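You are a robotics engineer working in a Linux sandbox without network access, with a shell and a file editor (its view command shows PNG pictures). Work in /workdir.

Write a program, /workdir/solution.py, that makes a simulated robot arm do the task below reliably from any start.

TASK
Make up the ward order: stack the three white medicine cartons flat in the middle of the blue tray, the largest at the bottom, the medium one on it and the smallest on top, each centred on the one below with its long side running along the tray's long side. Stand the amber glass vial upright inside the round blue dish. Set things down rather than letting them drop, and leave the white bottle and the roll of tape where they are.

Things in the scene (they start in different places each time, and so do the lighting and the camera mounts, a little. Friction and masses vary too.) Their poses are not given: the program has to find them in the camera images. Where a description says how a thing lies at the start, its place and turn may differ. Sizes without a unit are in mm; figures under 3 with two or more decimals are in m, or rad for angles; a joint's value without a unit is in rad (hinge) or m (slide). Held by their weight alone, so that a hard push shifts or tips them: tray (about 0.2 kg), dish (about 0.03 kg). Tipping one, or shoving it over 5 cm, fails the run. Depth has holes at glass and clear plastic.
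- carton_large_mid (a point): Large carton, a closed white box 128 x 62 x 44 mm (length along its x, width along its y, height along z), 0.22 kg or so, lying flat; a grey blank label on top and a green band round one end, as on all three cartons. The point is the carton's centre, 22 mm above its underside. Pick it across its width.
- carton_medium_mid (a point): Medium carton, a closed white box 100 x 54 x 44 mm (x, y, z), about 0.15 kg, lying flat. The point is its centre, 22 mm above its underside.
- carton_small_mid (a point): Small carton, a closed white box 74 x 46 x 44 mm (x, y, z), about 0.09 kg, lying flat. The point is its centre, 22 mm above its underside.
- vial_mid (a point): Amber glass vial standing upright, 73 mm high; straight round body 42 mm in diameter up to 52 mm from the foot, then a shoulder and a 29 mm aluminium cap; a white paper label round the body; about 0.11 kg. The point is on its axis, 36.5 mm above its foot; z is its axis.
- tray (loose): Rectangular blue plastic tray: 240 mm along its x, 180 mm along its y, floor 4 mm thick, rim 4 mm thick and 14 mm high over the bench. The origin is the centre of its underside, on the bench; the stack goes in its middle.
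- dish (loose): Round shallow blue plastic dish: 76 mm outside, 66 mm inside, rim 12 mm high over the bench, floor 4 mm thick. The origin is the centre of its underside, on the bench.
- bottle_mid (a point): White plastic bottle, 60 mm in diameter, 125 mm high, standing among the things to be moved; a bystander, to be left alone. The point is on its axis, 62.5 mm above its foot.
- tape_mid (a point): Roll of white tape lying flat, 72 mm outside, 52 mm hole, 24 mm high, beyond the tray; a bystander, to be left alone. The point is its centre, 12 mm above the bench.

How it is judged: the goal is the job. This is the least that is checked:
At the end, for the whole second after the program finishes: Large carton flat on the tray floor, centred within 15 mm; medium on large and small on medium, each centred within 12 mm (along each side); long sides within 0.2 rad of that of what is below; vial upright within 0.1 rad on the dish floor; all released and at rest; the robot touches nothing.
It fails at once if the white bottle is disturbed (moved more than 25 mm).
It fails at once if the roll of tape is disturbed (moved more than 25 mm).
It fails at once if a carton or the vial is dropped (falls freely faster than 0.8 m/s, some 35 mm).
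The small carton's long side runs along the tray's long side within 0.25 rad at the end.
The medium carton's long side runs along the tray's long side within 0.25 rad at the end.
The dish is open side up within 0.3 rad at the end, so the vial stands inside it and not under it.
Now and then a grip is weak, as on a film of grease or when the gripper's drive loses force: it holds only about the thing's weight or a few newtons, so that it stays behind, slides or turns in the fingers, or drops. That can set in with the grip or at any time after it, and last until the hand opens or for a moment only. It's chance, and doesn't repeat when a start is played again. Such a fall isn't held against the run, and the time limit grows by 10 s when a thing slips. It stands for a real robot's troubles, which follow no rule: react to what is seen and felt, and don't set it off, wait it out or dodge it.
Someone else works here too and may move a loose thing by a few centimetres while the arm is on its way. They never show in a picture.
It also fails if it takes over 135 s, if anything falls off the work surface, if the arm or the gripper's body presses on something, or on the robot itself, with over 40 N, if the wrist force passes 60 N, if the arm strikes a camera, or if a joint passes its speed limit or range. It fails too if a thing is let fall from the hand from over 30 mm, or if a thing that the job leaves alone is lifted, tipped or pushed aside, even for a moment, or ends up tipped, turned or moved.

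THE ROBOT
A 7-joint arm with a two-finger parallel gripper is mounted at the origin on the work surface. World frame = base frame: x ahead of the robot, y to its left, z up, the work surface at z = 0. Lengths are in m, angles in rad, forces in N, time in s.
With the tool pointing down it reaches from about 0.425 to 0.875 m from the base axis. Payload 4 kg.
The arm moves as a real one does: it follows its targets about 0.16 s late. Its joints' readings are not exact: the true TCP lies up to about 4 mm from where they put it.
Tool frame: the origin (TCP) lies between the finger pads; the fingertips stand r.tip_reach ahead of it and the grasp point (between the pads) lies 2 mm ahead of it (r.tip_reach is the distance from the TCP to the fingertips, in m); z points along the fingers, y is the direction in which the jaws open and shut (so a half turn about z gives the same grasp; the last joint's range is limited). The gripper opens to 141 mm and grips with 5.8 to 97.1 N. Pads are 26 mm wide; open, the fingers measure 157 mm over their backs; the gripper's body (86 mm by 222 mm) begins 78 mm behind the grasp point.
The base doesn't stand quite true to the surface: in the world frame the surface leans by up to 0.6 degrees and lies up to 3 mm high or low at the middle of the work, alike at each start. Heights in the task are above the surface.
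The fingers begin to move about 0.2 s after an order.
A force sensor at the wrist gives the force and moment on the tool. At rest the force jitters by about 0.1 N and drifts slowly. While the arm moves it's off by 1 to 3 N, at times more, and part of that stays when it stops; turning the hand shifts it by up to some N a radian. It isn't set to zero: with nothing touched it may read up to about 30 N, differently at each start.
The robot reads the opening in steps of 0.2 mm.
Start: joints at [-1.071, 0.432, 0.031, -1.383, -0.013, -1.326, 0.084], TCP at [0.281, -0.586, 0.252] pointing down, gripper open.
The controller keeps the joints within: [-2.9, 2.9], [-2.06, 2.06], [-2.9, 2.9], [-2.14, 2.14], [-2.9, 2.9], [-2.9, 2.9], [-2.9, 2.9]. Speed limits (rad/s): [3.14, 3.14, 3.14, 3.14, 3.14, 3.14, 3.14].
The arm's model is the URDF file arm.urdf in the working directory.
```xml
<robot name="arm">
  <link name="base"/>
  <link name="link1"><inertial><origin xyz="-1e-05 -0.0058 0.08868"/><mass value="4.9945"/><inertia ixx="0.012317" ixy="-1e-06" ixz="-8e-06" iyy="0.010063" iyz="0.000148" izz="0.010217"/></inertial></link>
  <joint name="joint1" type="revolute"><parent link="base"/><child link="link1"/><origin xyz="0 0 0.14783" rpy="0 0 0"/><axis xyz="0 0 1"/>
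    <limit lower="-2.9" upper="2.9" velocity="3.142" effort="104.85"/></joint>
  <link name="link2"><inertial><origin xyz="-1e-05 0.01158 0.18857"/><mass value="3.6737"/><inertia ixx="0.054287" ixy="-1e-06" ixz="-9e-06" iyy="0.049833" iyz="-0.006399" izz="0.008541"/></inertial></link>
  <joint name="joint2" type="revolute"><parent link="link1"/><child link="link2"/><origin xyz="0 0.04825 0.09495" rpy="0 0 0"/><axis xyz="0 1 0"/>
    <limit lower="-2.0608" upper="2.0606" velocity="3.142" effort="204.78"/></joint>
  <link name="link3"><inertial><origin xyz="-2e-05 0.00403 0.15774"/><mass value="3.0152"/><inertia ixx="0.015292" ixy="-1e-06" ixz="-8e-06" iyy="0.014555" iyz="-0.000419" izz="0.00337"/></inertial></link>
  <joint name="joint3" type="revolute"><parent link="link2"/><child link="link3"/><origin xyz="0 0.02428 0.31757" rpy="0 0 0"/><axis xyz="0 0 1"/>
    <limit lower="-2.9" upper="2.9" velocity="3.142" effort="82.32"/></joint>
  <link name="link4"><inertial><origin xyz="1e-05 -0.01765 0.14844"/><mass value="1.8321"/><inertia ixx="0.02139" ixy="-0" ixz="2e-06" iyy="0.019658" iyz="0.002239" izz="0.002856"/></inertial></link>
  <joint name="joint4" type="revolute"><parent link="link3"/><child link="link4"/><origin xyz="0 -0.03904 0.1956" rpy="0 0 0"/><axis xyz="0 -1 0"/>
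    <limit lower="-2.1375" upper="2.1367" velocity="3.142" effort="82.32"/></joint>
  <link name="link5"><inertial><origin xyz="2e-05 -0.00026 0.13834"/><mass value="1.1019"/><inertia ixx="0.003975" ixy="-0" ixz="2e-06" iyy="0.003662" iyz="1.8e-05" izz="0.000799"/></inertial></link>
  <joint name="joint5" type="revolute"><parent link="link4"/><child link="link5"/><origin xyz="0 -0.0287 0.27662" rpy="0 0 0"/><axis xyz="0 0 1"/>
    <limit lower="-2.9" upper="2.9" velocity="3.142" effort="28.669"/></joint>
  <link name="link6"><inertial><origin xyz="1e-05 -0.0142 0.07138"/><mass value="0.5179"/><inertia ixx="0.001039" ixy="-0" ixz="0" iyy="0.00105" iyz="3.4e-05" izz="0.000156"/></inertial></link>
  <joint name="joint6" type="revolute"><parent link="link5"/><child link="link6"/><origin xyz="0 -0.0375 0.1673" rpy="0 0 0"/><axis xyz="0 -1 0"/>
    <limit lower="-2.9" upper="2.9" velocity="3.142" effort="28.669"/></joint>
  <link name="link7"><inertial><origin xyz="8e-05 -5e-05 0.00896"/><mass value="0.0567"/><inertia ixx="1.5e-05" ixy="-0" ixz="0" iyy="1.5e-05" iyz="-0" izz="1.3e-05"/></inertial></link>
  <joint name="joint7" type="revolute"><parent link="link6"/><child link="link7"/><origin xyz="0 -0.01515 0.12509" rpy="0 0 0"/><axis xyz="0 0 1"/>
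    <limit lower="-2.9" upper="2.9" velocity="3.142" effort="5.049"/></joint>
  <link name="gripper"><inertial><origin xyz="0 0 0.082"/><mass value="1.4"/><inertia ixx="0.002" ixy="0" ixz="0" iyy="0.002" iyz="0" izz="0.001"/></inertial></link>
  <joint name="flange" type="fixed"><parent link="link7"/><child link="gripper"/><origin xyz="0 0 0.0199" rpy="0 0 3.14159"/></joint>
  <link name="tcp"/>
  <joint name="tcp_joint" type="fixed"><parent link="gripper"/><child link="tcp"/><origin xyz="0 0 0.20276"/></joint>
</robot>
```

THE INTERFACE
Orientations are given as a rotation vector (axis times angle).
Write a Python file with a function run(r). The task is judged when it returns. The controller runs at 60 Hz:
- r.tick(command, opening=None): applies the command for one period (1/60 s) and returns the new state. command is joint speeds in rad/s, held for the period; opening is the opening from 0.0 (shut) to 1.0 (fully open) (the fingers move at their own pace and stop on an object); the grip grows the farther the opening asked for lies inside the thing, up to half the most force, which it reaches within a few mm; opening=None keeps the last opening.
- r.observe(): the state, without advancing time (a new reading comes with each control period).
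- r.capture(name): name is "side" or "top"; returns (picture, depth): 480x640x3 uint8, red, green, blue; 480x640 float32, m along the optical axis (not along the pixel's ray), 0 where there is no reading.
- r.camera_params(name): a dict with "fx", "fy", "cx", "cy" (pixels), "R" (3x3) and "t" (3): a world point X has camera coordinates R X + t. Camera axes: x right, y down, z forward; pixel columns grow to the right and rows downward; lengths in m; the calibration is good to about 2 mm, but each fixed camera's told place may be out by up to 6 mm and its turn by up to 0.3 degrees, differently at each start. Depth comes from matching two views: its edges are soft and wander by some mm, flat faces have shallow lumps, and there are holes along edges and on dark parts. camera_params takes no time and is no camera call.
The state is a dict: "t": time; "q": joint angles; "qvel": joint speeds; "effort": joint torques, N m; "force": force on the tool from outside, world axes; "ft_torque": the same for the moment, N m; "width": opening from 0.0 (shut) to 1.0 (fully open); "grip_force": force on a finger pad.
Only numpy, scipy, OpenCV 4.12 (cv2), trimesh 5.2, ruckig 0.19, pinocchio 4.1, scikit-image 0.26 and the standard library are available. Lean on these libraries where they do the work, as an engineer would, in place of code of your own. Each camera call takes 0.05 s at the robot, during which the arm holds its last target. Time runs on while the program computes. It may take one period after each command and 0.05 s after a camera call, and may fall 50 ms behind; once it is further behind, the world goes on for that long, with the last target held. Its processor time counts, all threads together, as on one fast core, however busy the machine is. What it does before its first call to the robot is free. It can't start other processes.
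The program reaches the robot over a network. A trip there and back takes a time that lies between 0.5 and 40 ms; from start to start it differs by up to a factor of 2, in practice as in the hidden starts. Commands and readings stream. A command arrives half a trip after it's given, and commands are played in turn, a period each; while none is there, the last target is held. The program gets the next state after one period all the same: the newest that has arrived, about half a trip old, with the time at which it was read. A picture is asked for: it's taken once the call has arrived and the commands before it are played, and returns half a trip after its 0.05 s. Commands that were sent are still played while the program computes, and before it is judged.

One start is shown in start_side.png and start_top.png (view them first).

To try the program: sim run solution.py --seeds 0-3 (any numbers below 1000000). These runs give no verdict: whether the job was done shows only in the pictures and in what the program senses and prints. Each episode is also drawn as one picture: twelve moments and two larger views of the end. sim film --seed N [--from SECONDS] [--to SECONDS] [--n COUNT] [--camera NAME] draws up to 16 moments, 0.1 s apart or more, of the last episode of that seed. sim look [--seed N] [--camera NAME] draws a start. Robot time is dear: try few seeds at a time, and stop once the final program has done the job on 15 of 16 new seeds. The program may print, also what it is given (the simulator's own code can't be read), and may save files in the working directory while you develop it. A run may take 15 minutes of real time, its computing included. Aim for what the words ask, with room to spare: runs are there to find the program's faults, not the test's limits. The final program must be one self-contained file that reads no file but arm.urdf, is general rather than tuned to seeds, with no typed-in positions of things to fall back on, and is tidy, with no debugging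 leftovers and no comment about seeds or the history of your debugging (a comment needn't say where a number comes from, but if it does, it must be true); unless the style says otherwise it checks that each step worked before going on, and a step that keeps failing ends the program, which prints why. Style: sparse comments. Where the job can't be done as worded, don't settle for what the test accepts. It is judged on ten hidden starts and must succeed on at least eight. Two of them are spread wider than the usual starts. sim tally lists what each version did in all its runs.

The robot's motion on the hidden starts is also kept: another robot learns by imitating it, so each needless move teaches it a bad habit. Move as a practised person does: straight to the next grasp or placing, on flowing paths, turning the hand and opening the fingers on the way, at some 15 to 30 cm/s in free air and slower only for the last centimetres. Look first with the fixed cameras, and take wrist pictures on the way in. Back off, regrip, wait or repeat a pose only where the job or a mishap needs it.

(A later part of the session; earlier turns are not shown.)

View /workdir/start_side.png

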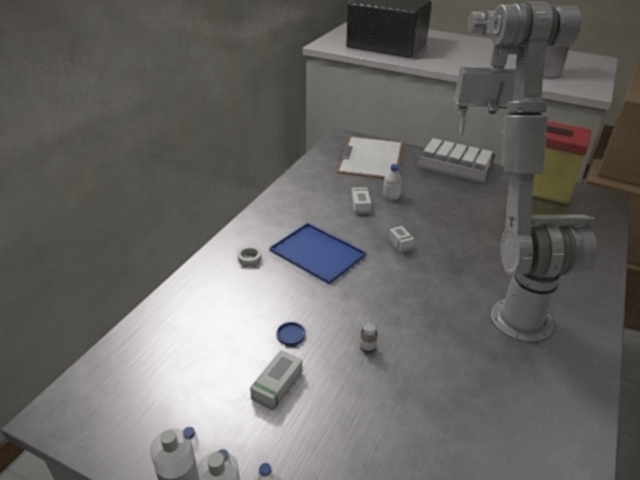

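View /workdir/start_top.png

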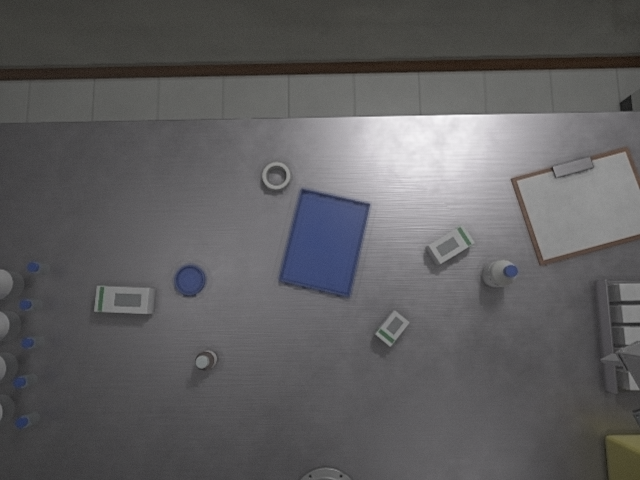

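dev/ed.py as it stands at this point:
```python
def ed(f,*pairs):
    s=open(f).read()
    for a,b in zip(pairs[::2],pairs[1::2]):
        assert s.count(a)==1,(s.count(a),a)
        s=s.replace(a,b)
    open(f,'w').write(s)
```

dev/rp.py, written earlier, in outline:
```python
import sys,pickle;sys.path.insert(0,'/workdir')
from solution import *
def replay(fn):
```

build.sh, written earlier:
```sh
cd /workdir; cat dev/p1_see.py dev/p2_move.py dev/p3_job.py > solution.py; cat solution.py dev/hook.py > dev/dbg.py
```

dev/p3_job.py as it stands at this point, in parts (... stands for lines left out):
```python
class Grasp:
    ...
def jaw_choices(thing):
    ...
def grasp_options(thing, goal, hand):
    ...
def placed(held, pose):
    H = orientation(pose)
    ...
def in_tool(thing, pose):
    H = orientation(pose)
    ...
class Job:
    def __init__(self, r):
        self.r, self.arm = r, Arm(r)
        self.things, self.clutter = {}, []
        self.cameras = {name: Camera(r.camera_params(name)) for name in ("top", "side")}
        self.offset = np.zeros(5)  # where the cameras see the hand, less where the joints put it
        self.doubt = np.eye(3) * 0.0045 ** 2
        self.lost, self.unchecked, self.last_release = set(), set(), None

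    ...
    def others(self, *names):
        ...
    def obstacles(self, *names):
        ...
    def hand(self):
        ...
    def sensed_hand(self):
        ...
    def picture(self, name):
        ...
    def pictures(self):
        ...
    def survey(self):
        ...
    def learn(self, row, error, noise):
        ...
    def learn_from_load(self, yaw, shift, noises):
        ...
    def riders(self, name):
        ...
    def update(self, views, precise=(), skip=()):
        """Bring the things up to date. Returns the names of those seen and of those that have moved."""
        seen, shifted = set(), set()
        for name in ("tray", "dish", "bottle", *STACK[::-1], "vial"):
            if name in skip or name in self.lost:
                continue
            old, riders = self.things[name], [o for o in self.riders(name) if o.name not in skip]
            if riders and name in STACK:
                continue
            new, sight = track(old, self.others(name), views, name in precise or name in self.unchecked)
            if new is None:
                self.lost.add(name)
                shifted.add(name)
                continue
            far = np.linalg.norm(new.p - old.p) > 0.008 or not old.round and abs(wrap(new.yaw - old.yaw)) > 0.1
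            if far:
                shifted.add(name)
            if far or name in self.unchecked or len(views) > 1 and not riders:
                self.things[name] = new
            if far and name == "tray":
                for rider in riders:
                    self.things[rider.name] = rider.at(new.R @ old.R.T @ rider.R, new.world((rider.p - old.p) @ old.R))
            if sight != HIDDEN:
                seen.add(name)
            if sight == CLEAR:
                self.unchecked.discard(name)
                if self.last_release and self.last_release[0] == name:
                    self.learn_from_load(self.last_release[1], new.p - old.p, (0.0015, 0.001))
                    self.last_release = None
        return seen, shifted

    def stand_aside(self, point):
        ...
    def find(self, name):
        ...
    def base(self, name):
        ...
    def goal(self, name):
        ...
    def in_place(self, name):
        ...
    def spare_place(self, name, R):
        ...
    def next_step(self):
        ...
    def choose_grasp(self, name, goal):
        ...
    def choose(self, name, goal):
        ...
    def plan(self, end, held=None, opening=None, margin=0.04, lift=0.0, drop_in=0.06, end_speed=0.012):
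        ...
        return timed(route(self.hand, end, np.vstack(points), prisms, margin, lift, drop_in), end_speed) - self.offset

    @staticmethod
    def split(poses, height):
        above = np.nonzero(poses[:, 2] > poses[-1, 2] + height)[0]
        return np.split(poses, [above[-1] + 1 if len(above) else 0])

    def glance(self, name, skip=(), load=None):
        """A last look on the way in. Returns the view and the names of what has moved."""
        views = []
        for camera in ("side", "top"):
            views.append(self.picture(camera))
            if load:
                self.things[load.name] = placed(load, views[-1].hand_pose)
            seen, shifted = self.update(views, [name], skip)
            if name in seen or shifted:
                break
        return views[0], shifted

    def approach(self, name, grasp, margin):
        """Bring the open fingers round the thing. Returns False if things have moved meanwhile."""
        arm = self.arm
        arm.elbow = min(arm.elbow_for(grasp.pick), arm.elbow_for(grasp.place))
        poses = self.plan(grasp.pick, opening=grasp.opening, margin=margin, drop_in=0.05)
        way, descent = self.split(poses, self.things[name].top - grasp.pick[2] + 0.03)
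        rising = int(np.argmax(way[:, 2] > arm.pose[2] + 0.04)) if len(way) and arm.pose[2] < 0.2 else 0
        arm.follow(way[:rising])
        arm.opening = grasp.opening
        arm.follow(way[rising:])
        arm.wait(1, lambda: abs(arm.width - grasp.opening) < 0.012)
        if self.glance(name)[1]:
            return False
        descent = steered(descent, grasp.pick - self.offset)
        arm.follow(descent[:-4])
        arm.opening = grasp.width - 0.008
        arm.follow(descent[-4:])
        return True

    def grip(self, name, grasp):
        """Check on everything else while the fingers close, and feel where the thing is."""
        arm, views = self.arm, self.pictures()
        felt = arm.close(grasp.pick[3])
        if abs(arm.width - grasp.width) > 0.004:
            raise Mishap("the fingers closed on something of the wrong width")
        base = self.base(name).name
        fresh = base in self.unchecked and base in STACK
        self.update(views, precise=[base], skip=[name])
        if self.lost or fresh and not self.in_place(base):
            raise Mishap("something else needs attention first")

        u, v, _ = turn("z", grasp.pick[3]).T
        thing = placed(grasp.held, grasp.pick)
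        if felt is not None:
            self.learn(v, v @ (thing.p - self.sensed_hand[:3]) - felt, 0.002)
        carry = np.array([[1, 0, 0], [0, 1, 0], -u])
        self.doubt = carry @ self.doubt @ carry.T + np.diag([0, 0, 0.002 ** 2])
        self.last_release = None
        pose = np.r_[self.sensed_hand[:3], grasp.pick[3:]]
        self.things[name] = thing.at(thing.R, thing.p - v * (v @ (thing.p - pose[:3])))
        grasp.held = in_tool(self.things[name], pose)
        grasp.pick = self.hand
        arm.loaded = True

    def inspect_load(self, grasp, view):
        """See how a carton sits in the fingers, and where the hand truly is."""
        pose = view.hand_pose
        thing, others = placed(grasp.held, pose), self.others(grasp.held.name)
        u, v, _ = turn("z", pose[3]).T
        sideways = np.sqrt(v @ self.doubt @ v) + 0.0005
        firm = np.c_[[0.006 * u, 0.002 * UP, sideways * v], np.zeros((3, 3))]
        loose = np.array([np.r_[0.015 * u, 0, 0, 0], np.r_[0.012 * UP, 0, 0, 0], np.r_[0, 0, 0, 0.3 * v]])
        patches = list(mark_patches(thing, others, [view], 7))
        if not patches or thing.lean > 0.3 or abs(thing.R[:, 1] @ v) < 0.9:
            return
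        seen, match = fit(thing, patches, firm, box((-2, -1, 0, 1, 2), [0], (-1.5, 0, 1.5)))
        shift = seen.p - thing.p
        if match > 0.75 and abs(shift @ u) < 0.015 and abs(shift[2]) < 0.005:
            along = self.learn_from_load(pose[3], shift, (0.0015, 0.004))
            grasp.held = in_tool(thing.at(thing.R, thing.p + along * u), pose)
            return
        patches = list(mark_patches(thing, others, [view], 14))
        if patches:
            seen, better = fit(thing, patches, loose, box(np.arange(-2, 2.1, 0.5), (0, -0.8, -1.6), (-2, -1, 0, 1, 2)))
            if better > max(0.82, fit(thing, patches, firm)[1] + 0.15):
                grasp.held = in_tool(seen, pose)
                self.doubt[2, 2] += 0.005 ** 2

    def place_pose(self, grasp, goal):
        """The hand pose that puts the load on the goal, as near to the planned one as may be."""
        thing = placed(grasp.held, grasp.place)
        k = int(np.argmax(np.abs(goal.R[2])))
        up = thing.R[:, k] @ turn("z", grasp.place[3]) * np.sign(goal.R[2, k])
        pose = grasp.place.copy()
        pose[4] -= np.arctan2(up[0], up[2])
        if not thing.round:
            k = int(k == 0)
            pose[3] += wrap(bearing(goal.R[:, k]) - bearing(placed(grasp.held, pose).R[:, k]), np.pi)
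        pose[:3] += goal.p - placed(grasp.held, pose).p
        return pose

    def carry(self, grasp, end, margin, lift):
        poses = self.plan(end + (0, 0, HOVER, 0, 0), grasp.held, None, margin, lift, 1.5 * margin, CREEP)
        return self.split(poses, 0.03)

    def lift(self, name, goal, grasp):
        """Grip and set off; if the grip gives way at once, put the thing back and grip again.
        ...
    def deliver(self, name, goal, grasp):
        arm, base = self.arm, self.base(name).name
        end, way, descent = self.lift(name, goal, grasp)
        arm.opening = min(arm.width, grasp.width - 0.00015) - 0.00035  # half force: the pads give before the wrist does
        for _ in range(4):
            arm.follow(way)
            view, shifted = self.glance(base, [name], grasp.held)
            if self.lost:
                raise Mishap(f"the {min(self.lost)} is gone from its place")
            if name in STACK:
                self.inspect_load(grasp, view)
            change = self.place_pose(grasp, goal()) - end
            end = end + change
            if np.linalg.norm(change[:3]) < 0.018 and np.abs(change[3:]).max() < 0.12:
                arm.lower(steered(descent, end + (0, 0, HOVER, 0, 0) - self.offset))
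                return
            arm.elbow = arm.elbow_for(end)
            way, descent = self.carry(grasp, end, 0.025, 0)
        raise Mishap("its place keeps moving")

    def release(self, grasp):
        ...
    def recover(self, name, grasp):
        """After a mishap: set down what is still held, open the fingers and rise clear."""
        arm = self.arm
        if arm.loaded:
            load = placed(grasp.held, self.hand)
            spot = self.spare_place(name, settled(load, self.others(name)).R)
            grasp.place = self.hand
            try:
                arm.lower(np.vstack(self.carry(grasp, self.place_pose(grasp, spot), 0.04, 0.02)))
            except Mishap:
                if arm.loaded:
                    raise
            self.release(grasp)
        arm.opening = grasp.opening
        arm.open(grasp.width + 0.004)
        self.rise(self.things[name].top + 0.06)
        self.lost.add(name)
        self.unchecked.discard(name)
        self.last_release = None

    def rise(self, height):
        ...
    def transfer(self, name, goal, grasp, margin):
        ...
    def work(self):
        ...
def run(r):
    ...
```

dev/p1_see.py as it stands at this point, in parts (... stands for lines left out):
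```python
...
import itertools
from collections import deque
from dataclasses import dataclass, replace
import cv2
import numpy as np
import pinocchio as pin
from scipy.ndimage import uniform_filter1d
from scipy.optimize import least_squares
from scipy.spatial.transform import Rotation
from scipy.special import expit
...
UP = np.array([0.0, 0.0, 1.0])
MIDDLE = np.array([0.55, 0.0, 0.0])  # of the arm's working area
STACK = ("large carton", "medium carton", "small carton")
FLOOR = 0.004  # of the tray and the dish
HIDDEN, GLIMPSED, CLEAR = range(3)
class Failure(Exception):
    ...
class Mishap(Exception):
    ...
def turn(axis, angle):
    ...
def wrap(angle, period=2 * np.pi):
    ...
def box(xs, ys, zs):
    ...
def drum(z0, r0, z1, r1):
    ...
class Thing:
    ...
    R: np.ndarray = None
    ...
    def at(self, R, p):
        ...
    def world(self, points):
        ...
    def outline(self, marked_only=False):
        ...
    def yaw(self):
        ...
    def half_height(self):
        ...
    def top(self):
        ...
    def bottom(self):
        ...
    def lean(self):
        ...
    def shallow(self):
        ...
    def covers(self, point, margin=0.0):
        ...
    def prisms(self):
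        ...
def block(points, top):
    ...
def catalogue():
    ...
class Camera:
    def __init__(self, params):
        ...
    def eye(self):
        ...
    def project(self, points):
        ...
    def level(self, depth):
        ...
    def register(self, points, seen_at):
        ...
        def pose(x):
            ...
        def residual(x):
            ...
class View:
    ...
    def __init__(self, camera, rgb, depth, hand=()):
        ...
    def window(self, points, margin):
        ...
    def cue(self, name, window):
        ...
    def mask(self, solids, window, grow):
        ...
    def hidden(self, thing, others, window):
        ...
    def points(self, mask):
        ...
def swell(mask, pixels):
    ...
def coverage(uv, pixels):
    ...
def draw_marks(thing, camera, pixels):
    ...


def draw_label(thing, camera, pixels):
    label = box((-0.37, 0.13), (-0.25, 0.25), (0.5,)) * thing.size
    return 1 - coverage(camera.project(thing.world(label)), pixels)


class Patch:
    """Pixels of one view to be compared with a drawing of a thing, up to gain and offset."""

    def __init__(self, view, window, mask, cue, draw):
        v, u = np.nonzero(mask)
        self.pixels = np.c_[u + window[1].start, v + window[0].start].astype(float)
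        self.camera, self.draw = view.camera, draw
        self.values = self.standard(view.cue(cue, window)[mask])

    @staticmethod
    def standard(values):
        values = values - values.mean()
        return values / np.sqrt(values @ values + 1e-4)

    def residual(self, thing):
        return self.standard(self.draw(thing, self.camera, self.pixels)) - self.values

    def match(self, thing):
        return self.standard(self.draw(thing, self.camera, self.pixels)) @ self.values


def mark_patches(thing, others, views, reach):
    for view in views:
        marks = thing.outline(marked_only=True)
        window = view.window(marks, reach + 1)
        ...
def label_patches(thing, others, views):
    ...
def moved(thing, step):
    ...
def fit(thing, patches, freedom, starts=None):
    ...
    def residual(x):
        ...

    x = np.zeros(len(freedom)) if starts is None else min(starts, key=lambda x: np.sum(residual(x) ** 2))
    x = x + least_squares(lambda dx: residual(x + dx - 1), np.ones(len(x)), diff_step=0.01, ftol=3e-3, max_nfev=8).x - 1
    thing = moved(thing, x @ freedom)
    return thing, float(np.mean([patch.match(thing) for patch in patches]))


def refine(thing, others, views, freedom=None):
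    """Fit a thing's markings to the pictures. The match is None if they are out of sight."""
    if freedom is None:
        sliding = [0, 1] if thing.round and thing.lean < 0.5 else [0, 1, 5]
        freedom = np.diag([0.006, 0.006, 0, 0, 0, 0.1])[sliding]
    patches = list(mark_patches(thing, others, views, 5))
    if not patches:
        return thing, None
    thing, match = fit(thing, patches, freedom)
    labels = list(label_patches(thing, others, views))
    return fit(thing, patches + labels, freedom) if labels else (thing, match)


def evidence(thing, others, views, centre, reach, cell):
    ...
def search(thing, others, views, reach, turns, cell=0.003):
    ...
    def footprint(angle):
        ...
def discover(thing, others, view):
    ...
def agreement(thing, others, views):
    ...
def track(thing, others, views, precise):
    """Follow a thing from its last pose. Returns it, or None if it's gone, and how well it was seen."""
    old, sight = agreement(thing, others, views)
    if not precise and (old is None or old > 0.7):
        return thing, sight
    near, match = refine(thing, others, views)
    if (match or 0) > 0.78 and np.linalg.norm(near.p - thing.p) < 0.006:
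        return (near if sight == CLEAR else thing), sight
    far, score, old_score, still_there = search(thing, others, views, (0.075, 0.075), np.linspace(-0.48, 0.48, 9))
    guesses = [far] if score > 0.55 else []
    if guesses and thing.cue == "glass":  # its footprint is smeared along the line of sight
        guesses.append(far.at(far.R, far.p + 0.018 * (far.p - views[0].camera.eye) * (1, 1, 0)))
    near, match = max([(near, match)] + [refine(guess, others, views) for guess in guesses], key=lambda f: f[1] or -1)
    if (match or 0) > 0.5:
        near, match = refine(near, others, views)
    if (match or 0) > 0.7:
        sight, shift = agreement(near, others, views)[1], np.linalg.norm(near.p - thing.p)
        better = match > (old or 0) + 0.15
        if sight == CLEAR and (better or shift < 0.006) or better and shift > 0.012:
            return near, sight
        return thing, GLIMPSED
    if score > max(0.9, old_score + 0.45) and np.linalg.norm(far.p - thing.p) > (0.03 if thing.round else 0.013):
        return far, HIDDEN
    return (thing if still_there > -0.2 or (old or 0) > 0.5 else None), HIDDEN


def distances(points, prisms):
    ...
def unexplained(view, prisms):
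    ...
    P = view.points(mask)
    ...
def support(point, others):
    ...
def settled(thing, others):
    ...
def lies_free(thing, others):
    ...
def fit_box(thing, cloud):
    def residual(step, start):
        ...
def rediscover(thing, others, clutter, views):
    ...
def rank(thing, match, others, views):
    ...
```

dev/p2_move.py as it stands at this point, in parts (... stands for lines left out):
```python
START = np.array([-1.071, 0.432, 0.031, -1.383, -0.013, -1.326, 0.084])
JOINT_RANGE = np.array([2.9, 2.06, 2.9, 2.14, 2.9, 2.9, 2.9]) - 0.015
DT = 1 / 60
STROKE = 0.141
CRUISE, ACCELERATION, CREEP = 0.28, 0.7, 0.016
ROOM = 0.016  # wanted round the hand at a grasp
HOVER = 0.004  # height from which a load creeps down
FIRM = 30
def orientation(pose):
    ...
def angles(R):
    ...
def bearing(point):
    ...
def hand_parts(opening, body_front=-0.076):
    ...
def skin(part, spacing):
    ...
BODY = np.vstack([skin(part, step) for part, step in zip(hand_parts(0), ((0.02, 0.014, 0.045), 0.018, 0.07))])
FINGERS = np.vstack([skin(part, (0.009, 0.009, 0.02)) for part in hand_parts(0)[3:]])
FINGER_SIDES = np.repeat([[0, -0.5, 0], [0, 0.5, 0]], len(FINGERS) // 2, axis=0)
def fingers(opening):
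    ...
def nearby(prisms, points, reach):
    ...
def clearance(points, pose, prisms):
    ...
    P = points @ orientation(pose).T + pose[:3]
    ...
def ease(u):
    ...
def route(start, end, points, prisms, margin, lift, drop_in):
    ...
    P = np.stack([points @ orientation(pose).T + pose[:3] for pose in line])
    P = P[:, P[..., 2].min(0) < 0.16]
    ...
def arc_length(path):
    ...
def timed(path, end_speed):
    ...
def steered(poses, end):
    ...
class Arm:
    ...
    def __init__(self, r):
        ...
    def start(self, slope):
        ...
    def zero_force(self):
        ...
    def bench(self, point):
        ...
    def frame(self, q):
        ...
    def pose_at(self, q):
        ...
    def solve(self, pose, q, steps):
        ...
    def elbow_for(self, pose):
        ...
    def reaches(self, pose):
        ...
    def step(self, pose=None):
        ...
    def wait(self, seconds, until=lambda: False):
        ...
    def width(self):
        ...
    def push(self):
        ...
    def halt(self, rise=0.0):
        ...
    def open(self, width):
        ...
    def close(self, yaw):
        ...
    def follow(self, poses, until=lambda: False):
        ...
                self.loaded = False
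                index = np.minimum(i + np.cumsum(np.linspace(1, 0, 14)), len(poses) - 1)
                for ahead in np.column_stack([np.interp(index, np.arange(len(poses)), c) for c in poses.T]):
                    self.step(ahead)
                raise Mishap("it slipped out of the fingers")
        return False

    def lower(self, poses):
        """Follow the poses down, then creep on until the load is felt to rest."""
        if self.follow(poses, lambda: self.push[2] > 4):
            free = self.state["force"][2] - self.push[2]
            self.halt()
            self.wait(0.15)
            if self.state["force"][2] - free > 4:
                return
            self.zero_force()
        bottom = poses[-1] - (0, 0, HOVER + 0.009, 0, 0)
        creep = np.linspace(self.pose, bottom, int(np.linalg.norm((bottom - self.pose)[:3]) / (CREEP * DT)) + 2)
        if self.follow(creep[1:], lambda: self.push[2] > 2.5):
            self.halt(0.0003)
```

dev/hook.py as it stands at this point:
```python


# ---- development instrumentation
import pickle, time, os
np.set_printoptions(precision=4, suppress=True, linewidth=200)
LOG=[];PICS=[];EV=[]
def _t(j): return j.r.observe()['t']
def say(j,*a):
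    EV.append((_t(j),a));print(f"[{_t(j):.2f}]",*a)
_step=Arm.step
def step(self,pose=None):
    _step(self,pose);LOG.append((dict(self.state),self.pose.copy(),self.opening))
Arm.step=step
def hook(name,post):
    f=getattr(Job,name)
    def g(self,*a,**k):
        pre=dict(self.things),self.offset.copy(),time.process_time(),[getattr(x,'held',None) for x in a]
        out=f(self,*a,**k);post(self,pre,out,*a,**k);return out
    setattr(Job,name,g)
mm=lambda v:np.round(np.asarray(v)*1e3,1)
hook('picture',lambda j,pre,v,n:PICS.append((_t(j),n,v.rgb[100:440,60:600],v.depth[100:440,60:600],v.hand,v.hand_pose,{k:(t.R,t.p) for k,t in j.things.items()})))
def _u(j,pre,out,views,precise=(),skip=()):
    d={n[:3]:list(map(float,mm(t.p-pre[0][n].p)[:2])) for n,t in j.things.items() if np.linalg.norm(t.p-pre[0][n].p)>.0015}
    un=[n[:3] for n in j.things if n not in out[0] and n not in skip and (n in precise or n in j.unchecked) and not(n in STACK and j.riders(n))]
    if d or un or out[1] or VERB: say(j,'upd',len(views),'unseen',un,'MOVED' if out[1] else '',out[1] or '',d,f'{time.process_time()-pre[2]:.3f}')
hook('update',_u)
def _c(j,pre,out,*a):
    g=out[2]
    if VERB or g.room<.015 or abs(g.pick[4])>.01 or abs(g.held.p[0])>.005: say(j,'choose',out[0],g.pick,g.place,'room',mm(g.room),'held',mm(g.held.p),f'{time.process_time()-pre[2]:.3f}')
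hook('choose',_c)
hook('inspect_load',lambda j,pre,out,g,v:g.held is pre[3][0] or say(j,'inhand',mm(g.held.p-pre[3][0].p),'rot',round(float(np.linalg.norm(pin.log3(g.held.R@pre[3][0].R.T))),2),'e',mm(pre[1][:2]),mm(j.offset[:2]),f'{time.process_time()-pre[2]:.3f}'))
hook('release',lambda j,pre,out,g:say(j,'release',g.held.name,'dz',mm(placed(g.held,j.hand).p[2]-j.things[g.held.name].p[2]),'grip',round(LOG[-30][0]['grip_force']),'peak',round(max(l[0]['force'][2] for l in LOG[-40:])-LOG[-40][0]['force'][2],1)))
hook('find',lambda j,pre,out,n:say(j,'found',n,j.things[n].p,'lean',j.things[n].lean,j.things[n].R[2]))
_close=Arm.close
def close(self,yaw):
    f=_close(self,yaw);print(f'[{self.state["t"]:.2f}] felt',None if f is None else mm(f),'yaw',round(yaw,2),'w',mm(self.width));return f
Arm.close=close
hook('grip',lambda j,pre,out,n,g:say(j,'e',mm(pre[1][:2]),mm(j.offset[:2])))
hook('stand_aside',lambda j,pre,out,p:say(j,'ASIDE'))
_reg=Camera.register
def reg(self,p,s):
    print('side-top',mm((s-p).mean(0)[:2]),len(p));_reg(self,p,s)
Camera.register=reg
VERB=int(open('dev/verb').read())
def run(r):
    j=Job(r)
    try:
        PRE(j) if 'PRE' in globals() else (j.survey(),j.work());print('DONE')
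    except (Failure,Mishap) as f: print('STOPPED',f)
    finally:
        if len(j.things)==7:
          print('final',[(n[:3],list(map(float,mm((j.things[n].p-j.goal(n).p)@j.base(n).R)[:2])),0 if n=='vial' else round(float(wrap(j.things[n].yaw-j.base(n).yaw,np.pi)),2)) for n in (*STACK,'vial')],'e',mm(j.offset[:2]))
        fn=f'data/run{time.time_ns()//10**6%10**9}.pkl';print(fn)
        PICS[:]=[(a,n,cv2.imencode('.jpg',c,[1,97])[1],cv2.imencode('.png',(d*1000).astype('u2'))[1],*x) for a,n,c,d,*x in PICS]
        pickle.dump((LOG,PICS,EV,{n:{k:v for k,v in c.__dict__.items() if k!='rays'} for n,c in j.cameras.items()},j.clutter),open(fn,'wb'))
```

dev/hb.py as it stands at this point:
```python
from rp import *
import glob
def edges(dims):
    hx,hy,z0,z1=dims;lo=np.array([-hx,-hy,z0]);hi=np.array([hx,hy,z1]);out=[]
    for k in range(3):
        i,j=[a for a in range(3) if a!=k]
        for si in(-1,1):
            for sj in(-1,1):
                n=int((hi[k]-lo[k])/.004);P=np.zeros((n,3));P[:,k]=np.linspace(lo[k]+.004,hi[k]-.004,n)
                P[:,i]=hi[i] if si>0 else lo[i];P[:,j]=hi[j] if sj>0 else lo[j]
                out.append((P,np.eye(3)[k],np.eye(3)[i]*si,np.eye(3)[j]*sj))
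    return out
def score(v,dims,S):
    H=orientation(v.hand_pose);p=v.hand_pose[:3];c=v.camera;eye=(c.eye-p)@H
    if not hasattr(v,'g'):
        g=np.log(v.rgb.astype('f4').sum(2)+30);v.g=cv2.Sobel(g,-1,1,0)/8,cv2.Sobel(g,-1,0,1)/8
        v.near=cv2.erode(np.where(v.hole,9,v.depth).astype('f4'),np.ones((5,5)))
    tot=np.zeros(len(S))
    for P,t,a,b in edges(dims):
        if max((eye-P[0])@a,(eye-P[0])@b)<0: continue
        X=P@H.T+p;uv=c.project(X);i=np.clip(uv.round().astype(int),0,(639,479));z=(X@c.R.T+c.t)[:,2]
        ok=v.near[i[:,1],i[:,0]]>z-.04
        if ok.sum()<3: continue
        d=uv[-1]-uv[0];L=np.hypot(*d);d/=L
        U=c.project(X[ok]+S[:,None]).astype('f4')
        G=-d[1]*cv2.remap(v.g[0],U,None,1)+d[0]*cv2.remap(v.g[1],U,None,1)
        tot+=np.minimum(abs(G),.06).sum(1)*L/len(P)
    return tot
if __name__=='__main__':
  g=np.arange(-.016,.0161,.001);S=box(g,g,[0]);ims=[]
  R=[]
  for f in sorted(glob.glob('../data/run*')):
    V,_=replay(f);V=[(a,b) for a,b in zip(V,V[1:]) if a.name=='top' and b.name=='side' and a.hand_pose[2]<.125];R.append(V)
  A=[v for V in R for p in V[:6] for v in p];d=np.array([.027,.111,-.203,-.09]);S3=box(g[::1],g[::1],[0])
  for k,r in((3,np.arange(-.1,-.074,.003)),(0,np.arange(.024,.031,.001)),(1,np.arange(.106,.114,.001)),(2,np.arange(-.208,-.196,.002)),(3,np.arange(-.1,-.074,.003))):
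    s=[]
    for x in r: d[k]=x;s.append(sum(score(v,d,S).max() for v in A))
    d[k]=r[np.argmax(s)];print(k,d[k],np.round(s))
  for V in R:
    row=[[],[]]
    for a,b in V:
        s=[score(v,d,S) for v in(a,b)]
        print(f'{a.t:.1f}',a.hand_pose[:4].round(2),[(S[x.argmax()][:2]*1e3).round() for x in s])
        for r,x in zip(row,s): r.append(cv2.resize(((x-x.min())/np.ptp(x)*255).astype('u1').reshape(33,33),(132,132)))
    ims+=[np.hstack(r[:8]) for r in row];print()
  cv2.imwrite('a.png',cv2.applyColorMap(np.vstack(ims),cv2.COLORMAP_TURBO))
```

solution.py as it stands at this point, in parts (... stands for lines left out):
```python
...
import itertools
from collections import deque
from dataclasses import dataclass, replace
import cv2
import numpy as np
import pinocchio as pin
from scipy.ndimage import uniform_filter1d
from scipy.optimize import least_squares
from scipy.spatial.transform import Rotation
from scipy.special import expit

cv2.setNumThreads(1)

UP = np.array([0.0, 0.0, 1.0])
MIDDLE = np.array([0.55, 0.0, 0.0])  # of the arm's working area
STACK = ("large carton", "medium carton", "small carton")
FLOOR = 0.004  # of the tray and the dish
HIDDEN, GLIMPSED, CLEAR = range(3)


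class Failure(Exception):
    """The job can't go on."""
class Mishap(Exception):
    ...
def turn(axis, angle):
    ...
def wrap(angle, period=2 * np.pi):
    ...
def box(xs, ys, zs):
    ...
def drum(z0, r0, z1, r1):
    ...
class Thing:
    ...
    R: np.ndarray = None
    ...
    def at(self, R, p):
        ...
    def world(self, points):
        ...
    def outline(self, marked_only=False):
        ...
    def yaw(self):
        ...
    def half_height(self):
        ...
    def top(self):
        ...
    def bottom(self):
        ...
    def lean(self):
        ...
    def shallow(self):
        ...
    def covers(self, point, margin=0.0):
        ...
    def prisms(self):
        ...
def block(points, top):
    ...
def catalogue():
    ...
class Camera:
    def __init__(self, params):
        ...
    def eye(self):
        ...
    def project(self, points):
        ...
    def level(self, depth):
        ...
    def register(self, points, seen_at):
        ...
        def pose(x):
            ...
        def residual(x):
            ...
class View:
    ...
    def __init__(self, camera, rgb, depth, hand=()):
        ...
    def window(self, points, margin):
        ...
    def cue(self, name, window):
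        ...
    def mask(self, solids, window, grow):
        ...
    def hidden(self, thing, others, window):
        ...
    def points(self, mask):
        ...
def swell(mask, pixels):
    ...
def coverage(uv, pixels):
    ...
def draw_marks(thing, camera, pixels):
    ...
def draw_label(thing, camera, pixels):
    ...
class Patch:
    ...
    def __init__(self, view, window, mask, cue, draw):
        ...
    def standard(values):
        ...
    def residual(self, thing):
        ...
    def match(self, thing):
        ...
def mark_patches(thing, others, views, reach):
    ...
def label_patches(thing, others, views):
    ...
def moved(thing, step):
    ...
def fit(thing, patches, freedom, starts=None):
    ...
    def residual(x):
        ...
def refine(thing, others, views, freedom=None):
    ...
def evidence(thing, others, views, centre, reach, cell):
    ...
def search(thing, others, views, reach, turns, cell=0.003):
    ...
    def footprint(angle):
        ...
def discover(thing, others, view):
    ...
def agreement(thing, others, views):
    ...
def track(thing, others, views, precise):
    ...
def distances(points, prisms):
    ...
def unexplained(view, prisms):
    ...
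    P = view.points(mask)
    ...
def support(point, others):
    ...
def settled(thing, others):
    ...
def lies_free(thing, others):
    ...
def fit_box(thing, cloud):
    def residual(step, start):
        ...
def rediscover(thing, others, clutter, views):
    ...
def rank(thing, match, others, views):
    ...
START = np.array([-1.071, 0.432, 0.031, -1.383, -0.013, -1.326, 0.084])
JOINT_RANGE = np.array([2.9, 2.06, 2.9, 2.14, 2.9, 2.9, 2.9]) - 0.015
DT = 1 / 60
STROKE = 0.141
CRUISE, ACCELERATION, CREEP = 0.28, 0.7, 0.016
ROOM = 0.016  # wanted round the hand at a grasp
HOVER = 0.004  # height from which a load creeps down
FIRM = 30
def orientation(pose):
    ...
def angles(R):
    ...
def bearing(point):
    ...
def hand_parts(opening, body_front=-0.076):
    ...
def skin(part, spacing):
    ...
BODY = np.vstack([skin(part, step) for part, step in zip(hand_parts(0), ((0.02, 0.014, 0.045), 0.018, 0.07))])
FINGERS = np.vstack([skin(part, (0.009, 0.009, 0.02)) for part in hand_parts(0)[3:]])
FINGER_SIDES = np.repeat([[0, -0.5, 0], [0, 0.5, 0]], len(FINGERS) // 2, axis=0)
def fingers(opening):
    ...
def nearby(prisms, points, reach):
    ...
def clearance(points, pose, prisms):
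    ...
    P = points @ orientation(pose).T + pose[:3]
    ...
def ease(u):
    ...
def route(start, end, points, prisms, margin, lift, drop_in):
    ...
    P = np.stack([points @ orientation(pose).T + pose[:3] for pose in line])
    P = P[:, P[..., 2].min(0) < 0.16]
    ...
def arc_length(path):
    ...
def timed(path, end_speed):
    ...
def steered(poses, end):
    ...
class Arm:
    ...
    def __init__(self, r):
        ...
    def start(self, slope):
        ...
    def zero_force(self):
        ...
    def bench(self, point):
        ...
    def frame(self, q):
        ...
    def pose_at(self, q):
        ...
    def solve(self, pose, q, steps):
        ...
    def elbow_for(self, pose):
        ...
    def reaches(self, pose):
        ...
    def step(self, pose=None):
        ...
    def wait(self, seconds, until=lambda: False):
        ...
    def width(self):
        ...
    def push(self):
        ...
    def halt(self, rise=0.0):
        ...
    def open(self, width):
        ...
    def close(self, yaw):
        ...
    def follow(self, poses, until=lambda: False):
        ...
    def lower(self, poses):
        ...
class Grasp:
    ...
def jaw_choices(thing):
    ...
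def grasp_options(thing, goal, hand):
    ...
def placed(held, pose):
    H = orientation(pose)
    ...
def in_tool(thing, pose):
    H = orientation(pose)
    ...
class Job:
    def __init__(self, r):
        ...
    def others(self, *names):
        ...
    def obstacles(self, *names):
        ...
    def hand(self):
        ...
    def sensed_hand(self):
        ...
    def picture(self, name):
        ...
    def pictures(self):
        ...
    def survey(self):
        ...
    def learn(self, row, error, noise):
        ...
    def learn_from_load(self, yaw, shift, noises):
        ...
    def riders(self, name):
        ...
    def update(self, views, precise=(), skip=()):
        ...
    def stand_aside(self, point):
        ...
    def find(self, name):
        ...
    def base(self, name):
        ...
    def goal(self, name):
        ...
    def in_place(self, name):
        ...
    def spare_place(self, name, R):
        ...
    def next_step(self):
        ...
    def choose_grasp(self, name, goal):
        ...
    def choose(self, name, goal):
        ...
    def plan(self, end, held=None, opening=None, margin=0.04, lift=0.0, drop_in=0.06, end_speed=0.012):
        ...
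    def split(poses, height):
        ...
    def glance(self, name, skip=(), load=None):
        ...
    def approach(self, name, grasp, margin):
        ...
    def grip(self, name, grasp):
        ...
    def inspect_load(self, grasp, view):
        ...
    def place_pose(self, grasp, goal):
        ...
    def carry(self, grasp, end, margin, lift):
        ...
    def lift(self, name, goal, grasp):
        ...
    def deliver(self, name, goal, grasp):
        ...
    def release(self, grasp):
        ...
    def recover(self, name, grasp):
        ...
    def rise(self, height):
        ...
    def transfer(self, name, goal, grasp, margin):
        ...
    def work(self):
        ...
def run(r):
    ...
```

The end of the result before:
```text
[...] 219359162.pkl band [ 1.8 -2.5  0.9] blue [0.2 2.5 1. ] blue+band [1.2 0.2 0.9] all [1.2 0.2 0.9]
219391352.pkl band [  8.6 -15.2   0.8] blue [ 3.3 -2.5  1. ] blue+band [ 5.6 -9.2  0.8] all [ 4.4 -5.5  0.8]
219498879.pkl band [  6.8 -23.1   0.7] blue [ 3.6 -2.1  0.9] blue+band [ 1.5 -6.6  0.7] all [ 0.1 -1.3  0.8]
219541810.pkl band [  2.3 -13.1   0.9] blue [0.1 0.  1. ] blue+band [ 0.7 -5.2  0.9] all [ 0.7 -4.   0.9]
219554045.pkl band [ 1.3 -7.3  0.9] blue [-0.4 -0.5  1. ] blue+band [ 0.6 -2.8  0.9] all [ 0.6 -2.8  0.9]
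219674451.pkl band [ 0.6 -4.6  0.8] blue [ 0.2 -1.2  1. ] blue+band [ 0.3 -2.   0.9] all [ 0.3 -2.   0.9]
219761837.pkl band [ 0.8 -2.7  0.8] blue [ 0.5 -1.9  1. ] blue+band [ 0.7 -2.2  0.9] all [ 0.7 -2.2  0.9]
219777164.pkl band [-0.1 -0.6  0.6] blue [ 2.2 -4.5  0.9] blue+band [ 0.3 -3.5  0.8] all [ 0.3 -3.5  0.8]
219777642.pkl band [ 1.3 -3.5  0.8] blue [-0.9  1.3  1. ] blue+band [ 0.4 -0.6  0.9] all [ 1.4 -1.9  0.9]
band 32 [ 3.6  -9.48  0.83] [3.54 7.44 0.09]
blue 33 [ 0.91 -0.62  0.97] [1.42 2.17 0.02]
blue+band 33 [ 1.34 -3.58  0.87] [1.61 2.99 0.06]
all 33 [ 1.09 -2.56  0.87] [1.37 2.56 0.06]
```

```bash
cd /workdir/dev; python3 - <<'E'
from ed import ed
s=open('p3_job.py').read()
a=s.index('    def inspect_load(');b=s.index('    def place_pose(')
s=s[:a]+'''    def inspect_load(self, grasp, view):
        """A load shows up against the tray: see how it sits in the fingers, and where the hand truly is."""
        pose = view.hand_pose
        thing = placed(grasp.held, pose)
        window = view.window(thing.outline(), 8)
        mask = view.mask([thing.outline()], window, 6) & view.mask([self.things["tray"].outline()], window, -3)
        mask &= ~view.hidden(thing, self.others(thing.name), window)
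        if mask.sum() < 300:
            return
        u, v, _ = turn("z", pose[3]).T
        freedom = np.c_[[0.006 * u, 0.005 * v], np.zeros((2, 3))]
        starts = itertools.product((-1.5, 0, 1.5), repeat=2)
        seen, match = fit(thing, [Patch(view, window, mask, "blue", draw_surround)], freedom, np.array(list(starts)))
        if match > 0.88:
            along = self.learn_from_load(pose[3], seen.p - thing.p, (0.002, 0.0025))
            grasp.held = in_tool(thing.at(thing.R, thing.p + along * u), pose)

'''+s[b:]
a=s.index('    def place_pose(');b=s.index('    def carry(')
s=s[:a]+'''    @staticmethod
    def place_pose(grasp, goal):
        """The planned hand pose, corrected so that it puts the load on the goal."""
        pose = grasp.place.copy()
        if not goal.round:
            k = int(np.argmin(np.abs(goal.R[2]) + (0, 0.1, 0.2)))
            pose[3] += wrap(bearing(goal.R[:, k]) - bearing(placed(grasp.held, pose).R[:, k]), np.pi)
        pose[:3] += goal.p - placed(grasp.held, pose).p
        return pose

'''+s[b:]
a=s.index('    def glance(');b=s.index('    def approach(')
s=s[:a]+'''    def glance(self, name, load=None):
        """A last look at a thing and its neighbours on the way in. Returns whether any has moved."""
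        target = self.things[name]
        skip = [o.name for o in self.others(name) if o.name in self.unchecked or np.linalg.norm(o.p - target.p) > 0.25]
        self.glimpse = []
        for camera in ("side", "top"):
            self.glimpse.append(self.picture(camera))
            if load:
                self.things[load.name] = placed(load, self.glimpse[-1].hand_pose)
            seen, shifted = self.update(self.glimpse, [name], skip + [load.name] if load else skip)
            if name in seen or shifted:
                break
        return bool(shifted)

'''+s[b:]
open('p3_job.py','w').write(s)
ed('p3_job.py',
'if self.glance(name)[1]:','if self.glance(name):',
'view, shifted = self.glance(base, [name], grasp.held)','self.glance(base, grasp.held)',
'''            if name in STACK:
                self.inspect_load(grasp, view)''','''            if base == "tray":
                self.inspect_load(grasp, self.glimpse[0])''',
'''        self.update(views, precise=[base], skip=[name])
''','''        self.update(views, precise=[base], skip=[name])
        self.update(self.glimpse, skip=set(self.things) - self.unchecked | {name})
''',
'self.lost, self.unchecked, self.last_release = set(), set(), None','self.lost, self.unchecked = set(), set()\n        self.glimpse, self.last_release = [], None',
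'abs(wrap(new.yaw - old.yaw)) > 0.1','abs(wrap(new.yaw - old.yaw)) > 0.2',
'if far or name in self.unchecked or len(views) > 1 and not riders:','if far or not riders and (name in self.unchecked or len(views) > 1):',
'''            grasp.place = self.hand
''','''            grasp.place = np.r_[self.hand[:4], grasp.place[4]]
            spot = self.spare_place(name, settled(placed(grasp.held, grasp.place), []).R)
''',
'''            load = placed(grasp.held, self.hand)
            spot = self.spare_place(name, settled(load, self.others(name)).R)
''','')
ed('p1_see.py','''class Patch:''','''def draw_surround(thing, camera, pixels):
    return 1 - coverage(camera.project(thing.outline()), pixels)


class Patch:''',
'''def refine(thing, others, views, freedom=None):''','''def refine(thing, others, views, freedom=None, twist=0.1):''',
'np.diag([0.006, 0.006, 0, 0, 0, 0.1])','np.diag([0.006, 0.006, 0, 0, 0, twist])',
'''    near, match = refine(thing, others, views)
    if (match or 0) > 0.78''','''    near, match = refine(thing, others, views, twist=0.025)
    if (match or 0) > 0.75''')
s=open('p2_move.py').read()
a=s.index('    def lower(')
s=s[:a]+'''    def lower(self, poses):
        """Follow the poses down, then creep on until the load rests. One that has slid or turned
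        in the fingers touches early, and is pressed lightly so that it seats."""
        touched = self.follow(poses, lambda: self.push[2] > 4)
        free = np.median([force[2] for force in self.forces])
        if touched:
            self.halt()
            self.wait(0.1)

        def resting():
            low = self.pose_at(self.state["q"])[2] < poses[-1, 2]
            return self.state["force"][2] - free > 8 or low and self.push[2] > 2.5

        bottom = poses[-1] - (0, 0, HOVER + 0.009, 0, 0)
        creep = np.linspace(self.pose, bottom, int(np.linalg.norm((bottom - self.pose)[:3]) / (CREEP * DT)) + 2)
        if not resting() and self.follow(creep[1:], resting):
            self.halt(0.0003)
'''
open('p2_move.py','w').write(s)
ed('hook.py',"print('final',","print('FINAL',")
E
sh build.sh; cat > trk.py <<'E'
from rp import *
import glob,time
rng=np.random.default_rng(0);st={}
for f in sorted(glob.glob('../data/run*'))[int(sys.argv[1])::3]:
    V,_=replay(f)
    for i,v in enumerate(V[2:-3],2):
        if v.name!='side' or (V[i-1].name=='top' and v.t-V[i-1].t<.2): continue
        hp=v.hand_pose;W=dict(v.W)
        width=np.linalg.norm(v.hand[3].mean(0)-v.hand[5].mean(0))-.008
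        pick=min(W.values(),key=lambda t:np.linalg.norm((t.p-hp[:3])[:2])-.5*t.top*(np.linalg.norm((t.p-hp[:3])[:2])<.05))
        if np.linalg.norm((pick.p-hp[:3])[:2])>.05: continue
        nxt=V[i+1].W;n=pick.name
        held=[t for t in nxt.values() if np.linalg.norm(t.p-hp[:3])<.025]
        for h in held: W[h.name]=h
        t=nxt[n];o=[x for k,x in W.items() if k!=n];views=[v]+([V[i+1]] if V[i+1].name=='top' and V[i+1].t-v.t<.4 else [])
        kind=(n[:3],'place' if held else 'pick')
        for d in (0,.015,.025,.035,.025):
            a=rng.uniform(0,7);b=t.at(turn('z',rng.uniform(-.15,.15)*(d>0))@t.R,t.p+[d*np.cos(a),d*np.sin(a),0])
            t0=time.process_time();r,s=track(b,o,views[:1],True)
            if r is b and s==HIDDEN and len(views)>1: r,s=track(b,o,views,True)
            e=99 if r is None else np.linalg.norm(r.p-t.p)*1e3
            st.setdefault((*kind,d>0),[]).append((e,time.process_time()-t0))
            if e>8: print(f[-13:],round(v.t,1),kind,'d',d,'err',round(e,1),'sight',s,'kept' if r is b else '')
for k in sorted(st): x=np.array(st[k]);print(k,len(x),'med',np.median(x,0).round(3),'bad',(x[:,0]>8).sum())
E
export OMP_NUM_THREADS=1; for k in 0 1 2; do python3 trk.py $k > o$k & done; wait; cat o0 o1 o2 | grep pkl; cat o0 o1 o2 | grep -v pkl | sort
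```

```text
219391352.pkl 11.1 ('med', 'pick') d 0.015 err 16.9 sight 2 
219391352.pkl 11.1 ('med', 'pick') d 0.025 err 16.9 sight 2 
219391352.pkl 11.1 ('med', 'pick') d 0.035 err 16.9 sight 2 
219391352.pkl 11.1 ('med', 'pick') d 0.025 err 16.9 sight 2 
219357233.pkl 25.0 ('via', 'pick') d 0.025 err 25.0 sight 0 kept
219357233.pkl 25.0 ('via', 'pick') d 0.035 err 35.0 sight 0 kept
219357233.pkl 25.0 ('via', 'pick') d 0.025 err 25.0 sight 0 kept
219568885.pkl 8.5 ('lar', 'pick') d 0.015 err 99 sight 0 
219568885.pkl 8.5 ('lar', 'pick') d 0.025 err 25.0 sight 0 kept
219568885.pkl 8.5 ('lar', 'pick') d 0.035 err 99 sight 0 
219568885.pkl 8.5 ('lar', 'pick') d 0.025 err 99 sight 0 
219568885.pkl 13.5 ('lar', 'pick') d 0.015 err 15.0 sight 0 kept
219568885.pkl 13.5 ('lar', 'pick') d 0.025 err 25.0 sight 0 kept
219568885.pkl 15.5 ('lar', 'place') d 0.015 err 15.0 sight 0 kept
219568885.pkl 15.5 ('lar', 'place') d 0.025 err 25.0 sight 0 kept
219568885.pkl 15.5 ('lar', 'place') d 0.035 err 35.0 sight 0 kept
219568885.pkl 15.5 ('lar', 'place') d 0.025 err 25.0 sight 0 kept
219568885.pkl 16.9 ('lar', 'pick') d 0 err 99 sight 0 
219568885.pkl 16.9 ('lar', 'pick') d 0.015 err 99 sight 0 
219568885.pkl 16.9 ('lar', 'pick') d 0.025 err 25.0 sight 0 kept
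219568885.pkl 16.9 ('lar', 'pick') d 0.035 err 99 sight 0 
219568885.pkl 16.9 ('lar', 'pick') d 0.025 err 25.0 sight 0 kept
219568885.pkl 25.8 ('sma', 'pick') d 0.035 err 99 sight 0 
219568885.pkl 35.7 ('dis', 'pick') d 0.035 err 35.0 sight 0 kept
219777164.pkl 11.1 ('lar', 'place') d 0.015 err 15.0 sight 0 kept
219777164.pkl 20.8 ('sma', 'pick') d 0.015 err 99 sight 0 
219777164.pkl 20.8 ('sma', 'pick') d 0.025 err 25.0 sight 0 kept
219777164.pkl 20.8 ('sma', 'pick') d 0.035 err 99 sight 0 
219777164.pkl 20.8 ('sma', 'pick') d 0.025 err 25.0 sight 0 kept
219777164.pkl 25.6 ('sma', 'pick') d 0.015 err 15.0 sight 0 kept
219777164.pkl 25.6 ('sma', 'pick') d 0.025 err 25.0 sight 0 kept
219541810.pkl 5.7 ('lar', 'pick') d 0.035 err 35.0 sight 0 kept
219541810.pkl 16.7 ('lar', 'place') d 0.015 err 15.0 sight 0 kept
219674451.pkl 13.5 ('lar', 'pick') d 0.015 err 15.0 sight 1 kept
219777642.pkl 19.1 ('med', 'pick') d 0.025 err 14.7 sight 0 
('dis', 'pick', False) 1 med [0.214 0.013] bad 0
('dis', 'pick', False) 1 med [1.974 0.012] bad 0
('dis', 'pick', True) 4 med [0.343 0.043] bad 0
('dis', 'pick', True) 4 med [2.37  0.029] bad 1
('lar', 'pick', False) 10 med [0.623 0.066] bad 1
('lar', 'pick', False) 8 med [0.868 0.037] bad 0
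('lar', 'pick', False) 9 med [0.44  0.037] bad 0
('lar', 'pick', True) 32 med [0.939 0.174] bad 0
('lar', 'pick', True) 36 med [0.719 0.146] bad 2
('lar', 'pick', True) 40 med [1.457 0.157] bad 10
('lar', 'place', False) 1 med [0.    0.307] bad 0
('lar', 'place', False) 2 med [0.996 0.309] bad 0
('lar', 'place', False) 3 med [0.    0.322] bad 0
('lar', 'place', True) 12 med [4.446 0.119] bad 5
('lar', 'place', True) 4 med [4.729 0.163] bad 1
('lar', 'place', True) 8 med [3.007 0.21 ] bad 0
('med', 'pick', False) 11 med [1.16  0.043] bad 0
('med', 'pick', False) 8 med [1.405 0.041] bad 0
('med', 'pick', False) 9 med [1.165 0.041] bad 0
('med', 'pick', True) 32 med [1.573 0.14 ] bad 4
('med', 'pick', True) 36 med [1.183 0.156] bad 1
('med', 'pick', True) 44 med [1.665 0.134] bad 0
('sma', 'pick', False) 4 med [0.922 0.054] bad 0
('sma', 'pick', False) 4 med [1.085 0.035] bad 0
('sma', 'pick', False) 7 med [1.208 0.058] bad 0
('sma', 'pick', True) 16 med [1.11  0.112] bad 0
('sma', 'pick', True) 16 med [2.469 0.148] bad 0
('sma', 'pick', True) 28 med [2.234 0.095] bad 7
('tra', 'pick', False) 3 med [1.164 0.022] bad 0
('tra', 'pick', False) 4 med [1.194 0.019] bad 0
('tra', 'pick', False) 4 med [1.631 0.018] bad 0
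('tra', 'pick', True) 12 med [1.236 0.138] bad 0
('tra', 'pick', True) 16 med [1.287 0.127] bad 0
('tra', 'pick', True) 16 med [1.769 0.13 ] bad 0
('tra', 'place', False) 1 med [1.238 0.013] bad 0
('tra', 'place', True) 4 med [1.345 0.117] bad 0
('via', 'pick', False) 4 med [0.777 0.017] bad 0
('via', 'pick', False) 4 med [1.041 0.064] bad 0
('via', 'pick', False) 4 med [1.275 0.027] bad 0
('via', 'pick', True) 16 med [0.796 0.108] bad 0
('via', 'pick', True) 16 med [1.192 0.113] bad 3
('via', 'pick', True) 16 med [1.266 0.111] bad 0
```

```bash
cd /workdir/dev; python3 -c "
from rp import *
ims=[]
for f,t,n in(('219391352',11.1,'medium carton'),('219357233',25,'vial'),('219568885',13.5,'large carton'),('219777164',11.1,'large carton'),('219674451',27.9,'vial'),('219568885',38.1,'dish')):
    V,_=replay(f'../data/run{f}.pkl')
    v=min((v for v in V if v.name=='side'),key=lambda v:abs(v.t-t));th=v.W[n];o=[x for x in v.W.values() if x is not th]
    ims.append(crop(v,th.p,th,s=40,Z=6))
    r,m=refine(th,o,[v]);far,*sc=search(th,o,[v],(.075,.075),np.linspace(-.48,.48,9))
    print(n,[round(p.match(th),2) for p in [*mark_patches(th,o,[v],5),*label_patches(th,o,[v])]],m,(r.p-th.p)*1e3,(far.p-th.p)*1e3,sc)
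cv2.imwrite('a.png',np.vstack([np.hstack(ims[k:k+3]) for k in(0,3)]))"
```

View /workdir/dev/a.png

```text
medium carton [np.float64(0.77), np.float64(0.61)] 0.8143685491914812 [-3.4584  3.1262  0.    ] [-3.  9.  0.] [0.933758556842804, np.float32(0.64783454), np.float32(0.20470552)]
vial [np.float64(0.67)] 0.6694934189979699 [ 0.2553 -0.1791  0.    ] [  0. -21.   0.] [0.8374596834182739, np.float32(0.5919808), np.float32(0.606305)]
large carton [np.float64(0.93)] None [0. 0. 0.] [0. 3. 0.] [0.9343746900558472, np.float32(0.87275493), np.float32(0.52341795)]
large carton [np.float64(0.51), np.float64(0.48)] 0.5083186167996869 [-1.6872  1.3822  0.    ] [-3.  3.  0.] [1.2871578931808472, np.float32(1.2094402), np.float32(0.8761483)]
vial [np.float64(0.68)] 0.6902156424552572 [-1.3545 -0.3101  0.    ] [-9. 24.  0.] [1.2727649211883545, np.float32(0.7943469), np.float32(0.8614775)]
dish [] None [0. 0. 0.] [-3. -9.  0.] [0.27414536476135254, np.float32(0.15151398), np.float32(0.035036255)]
```

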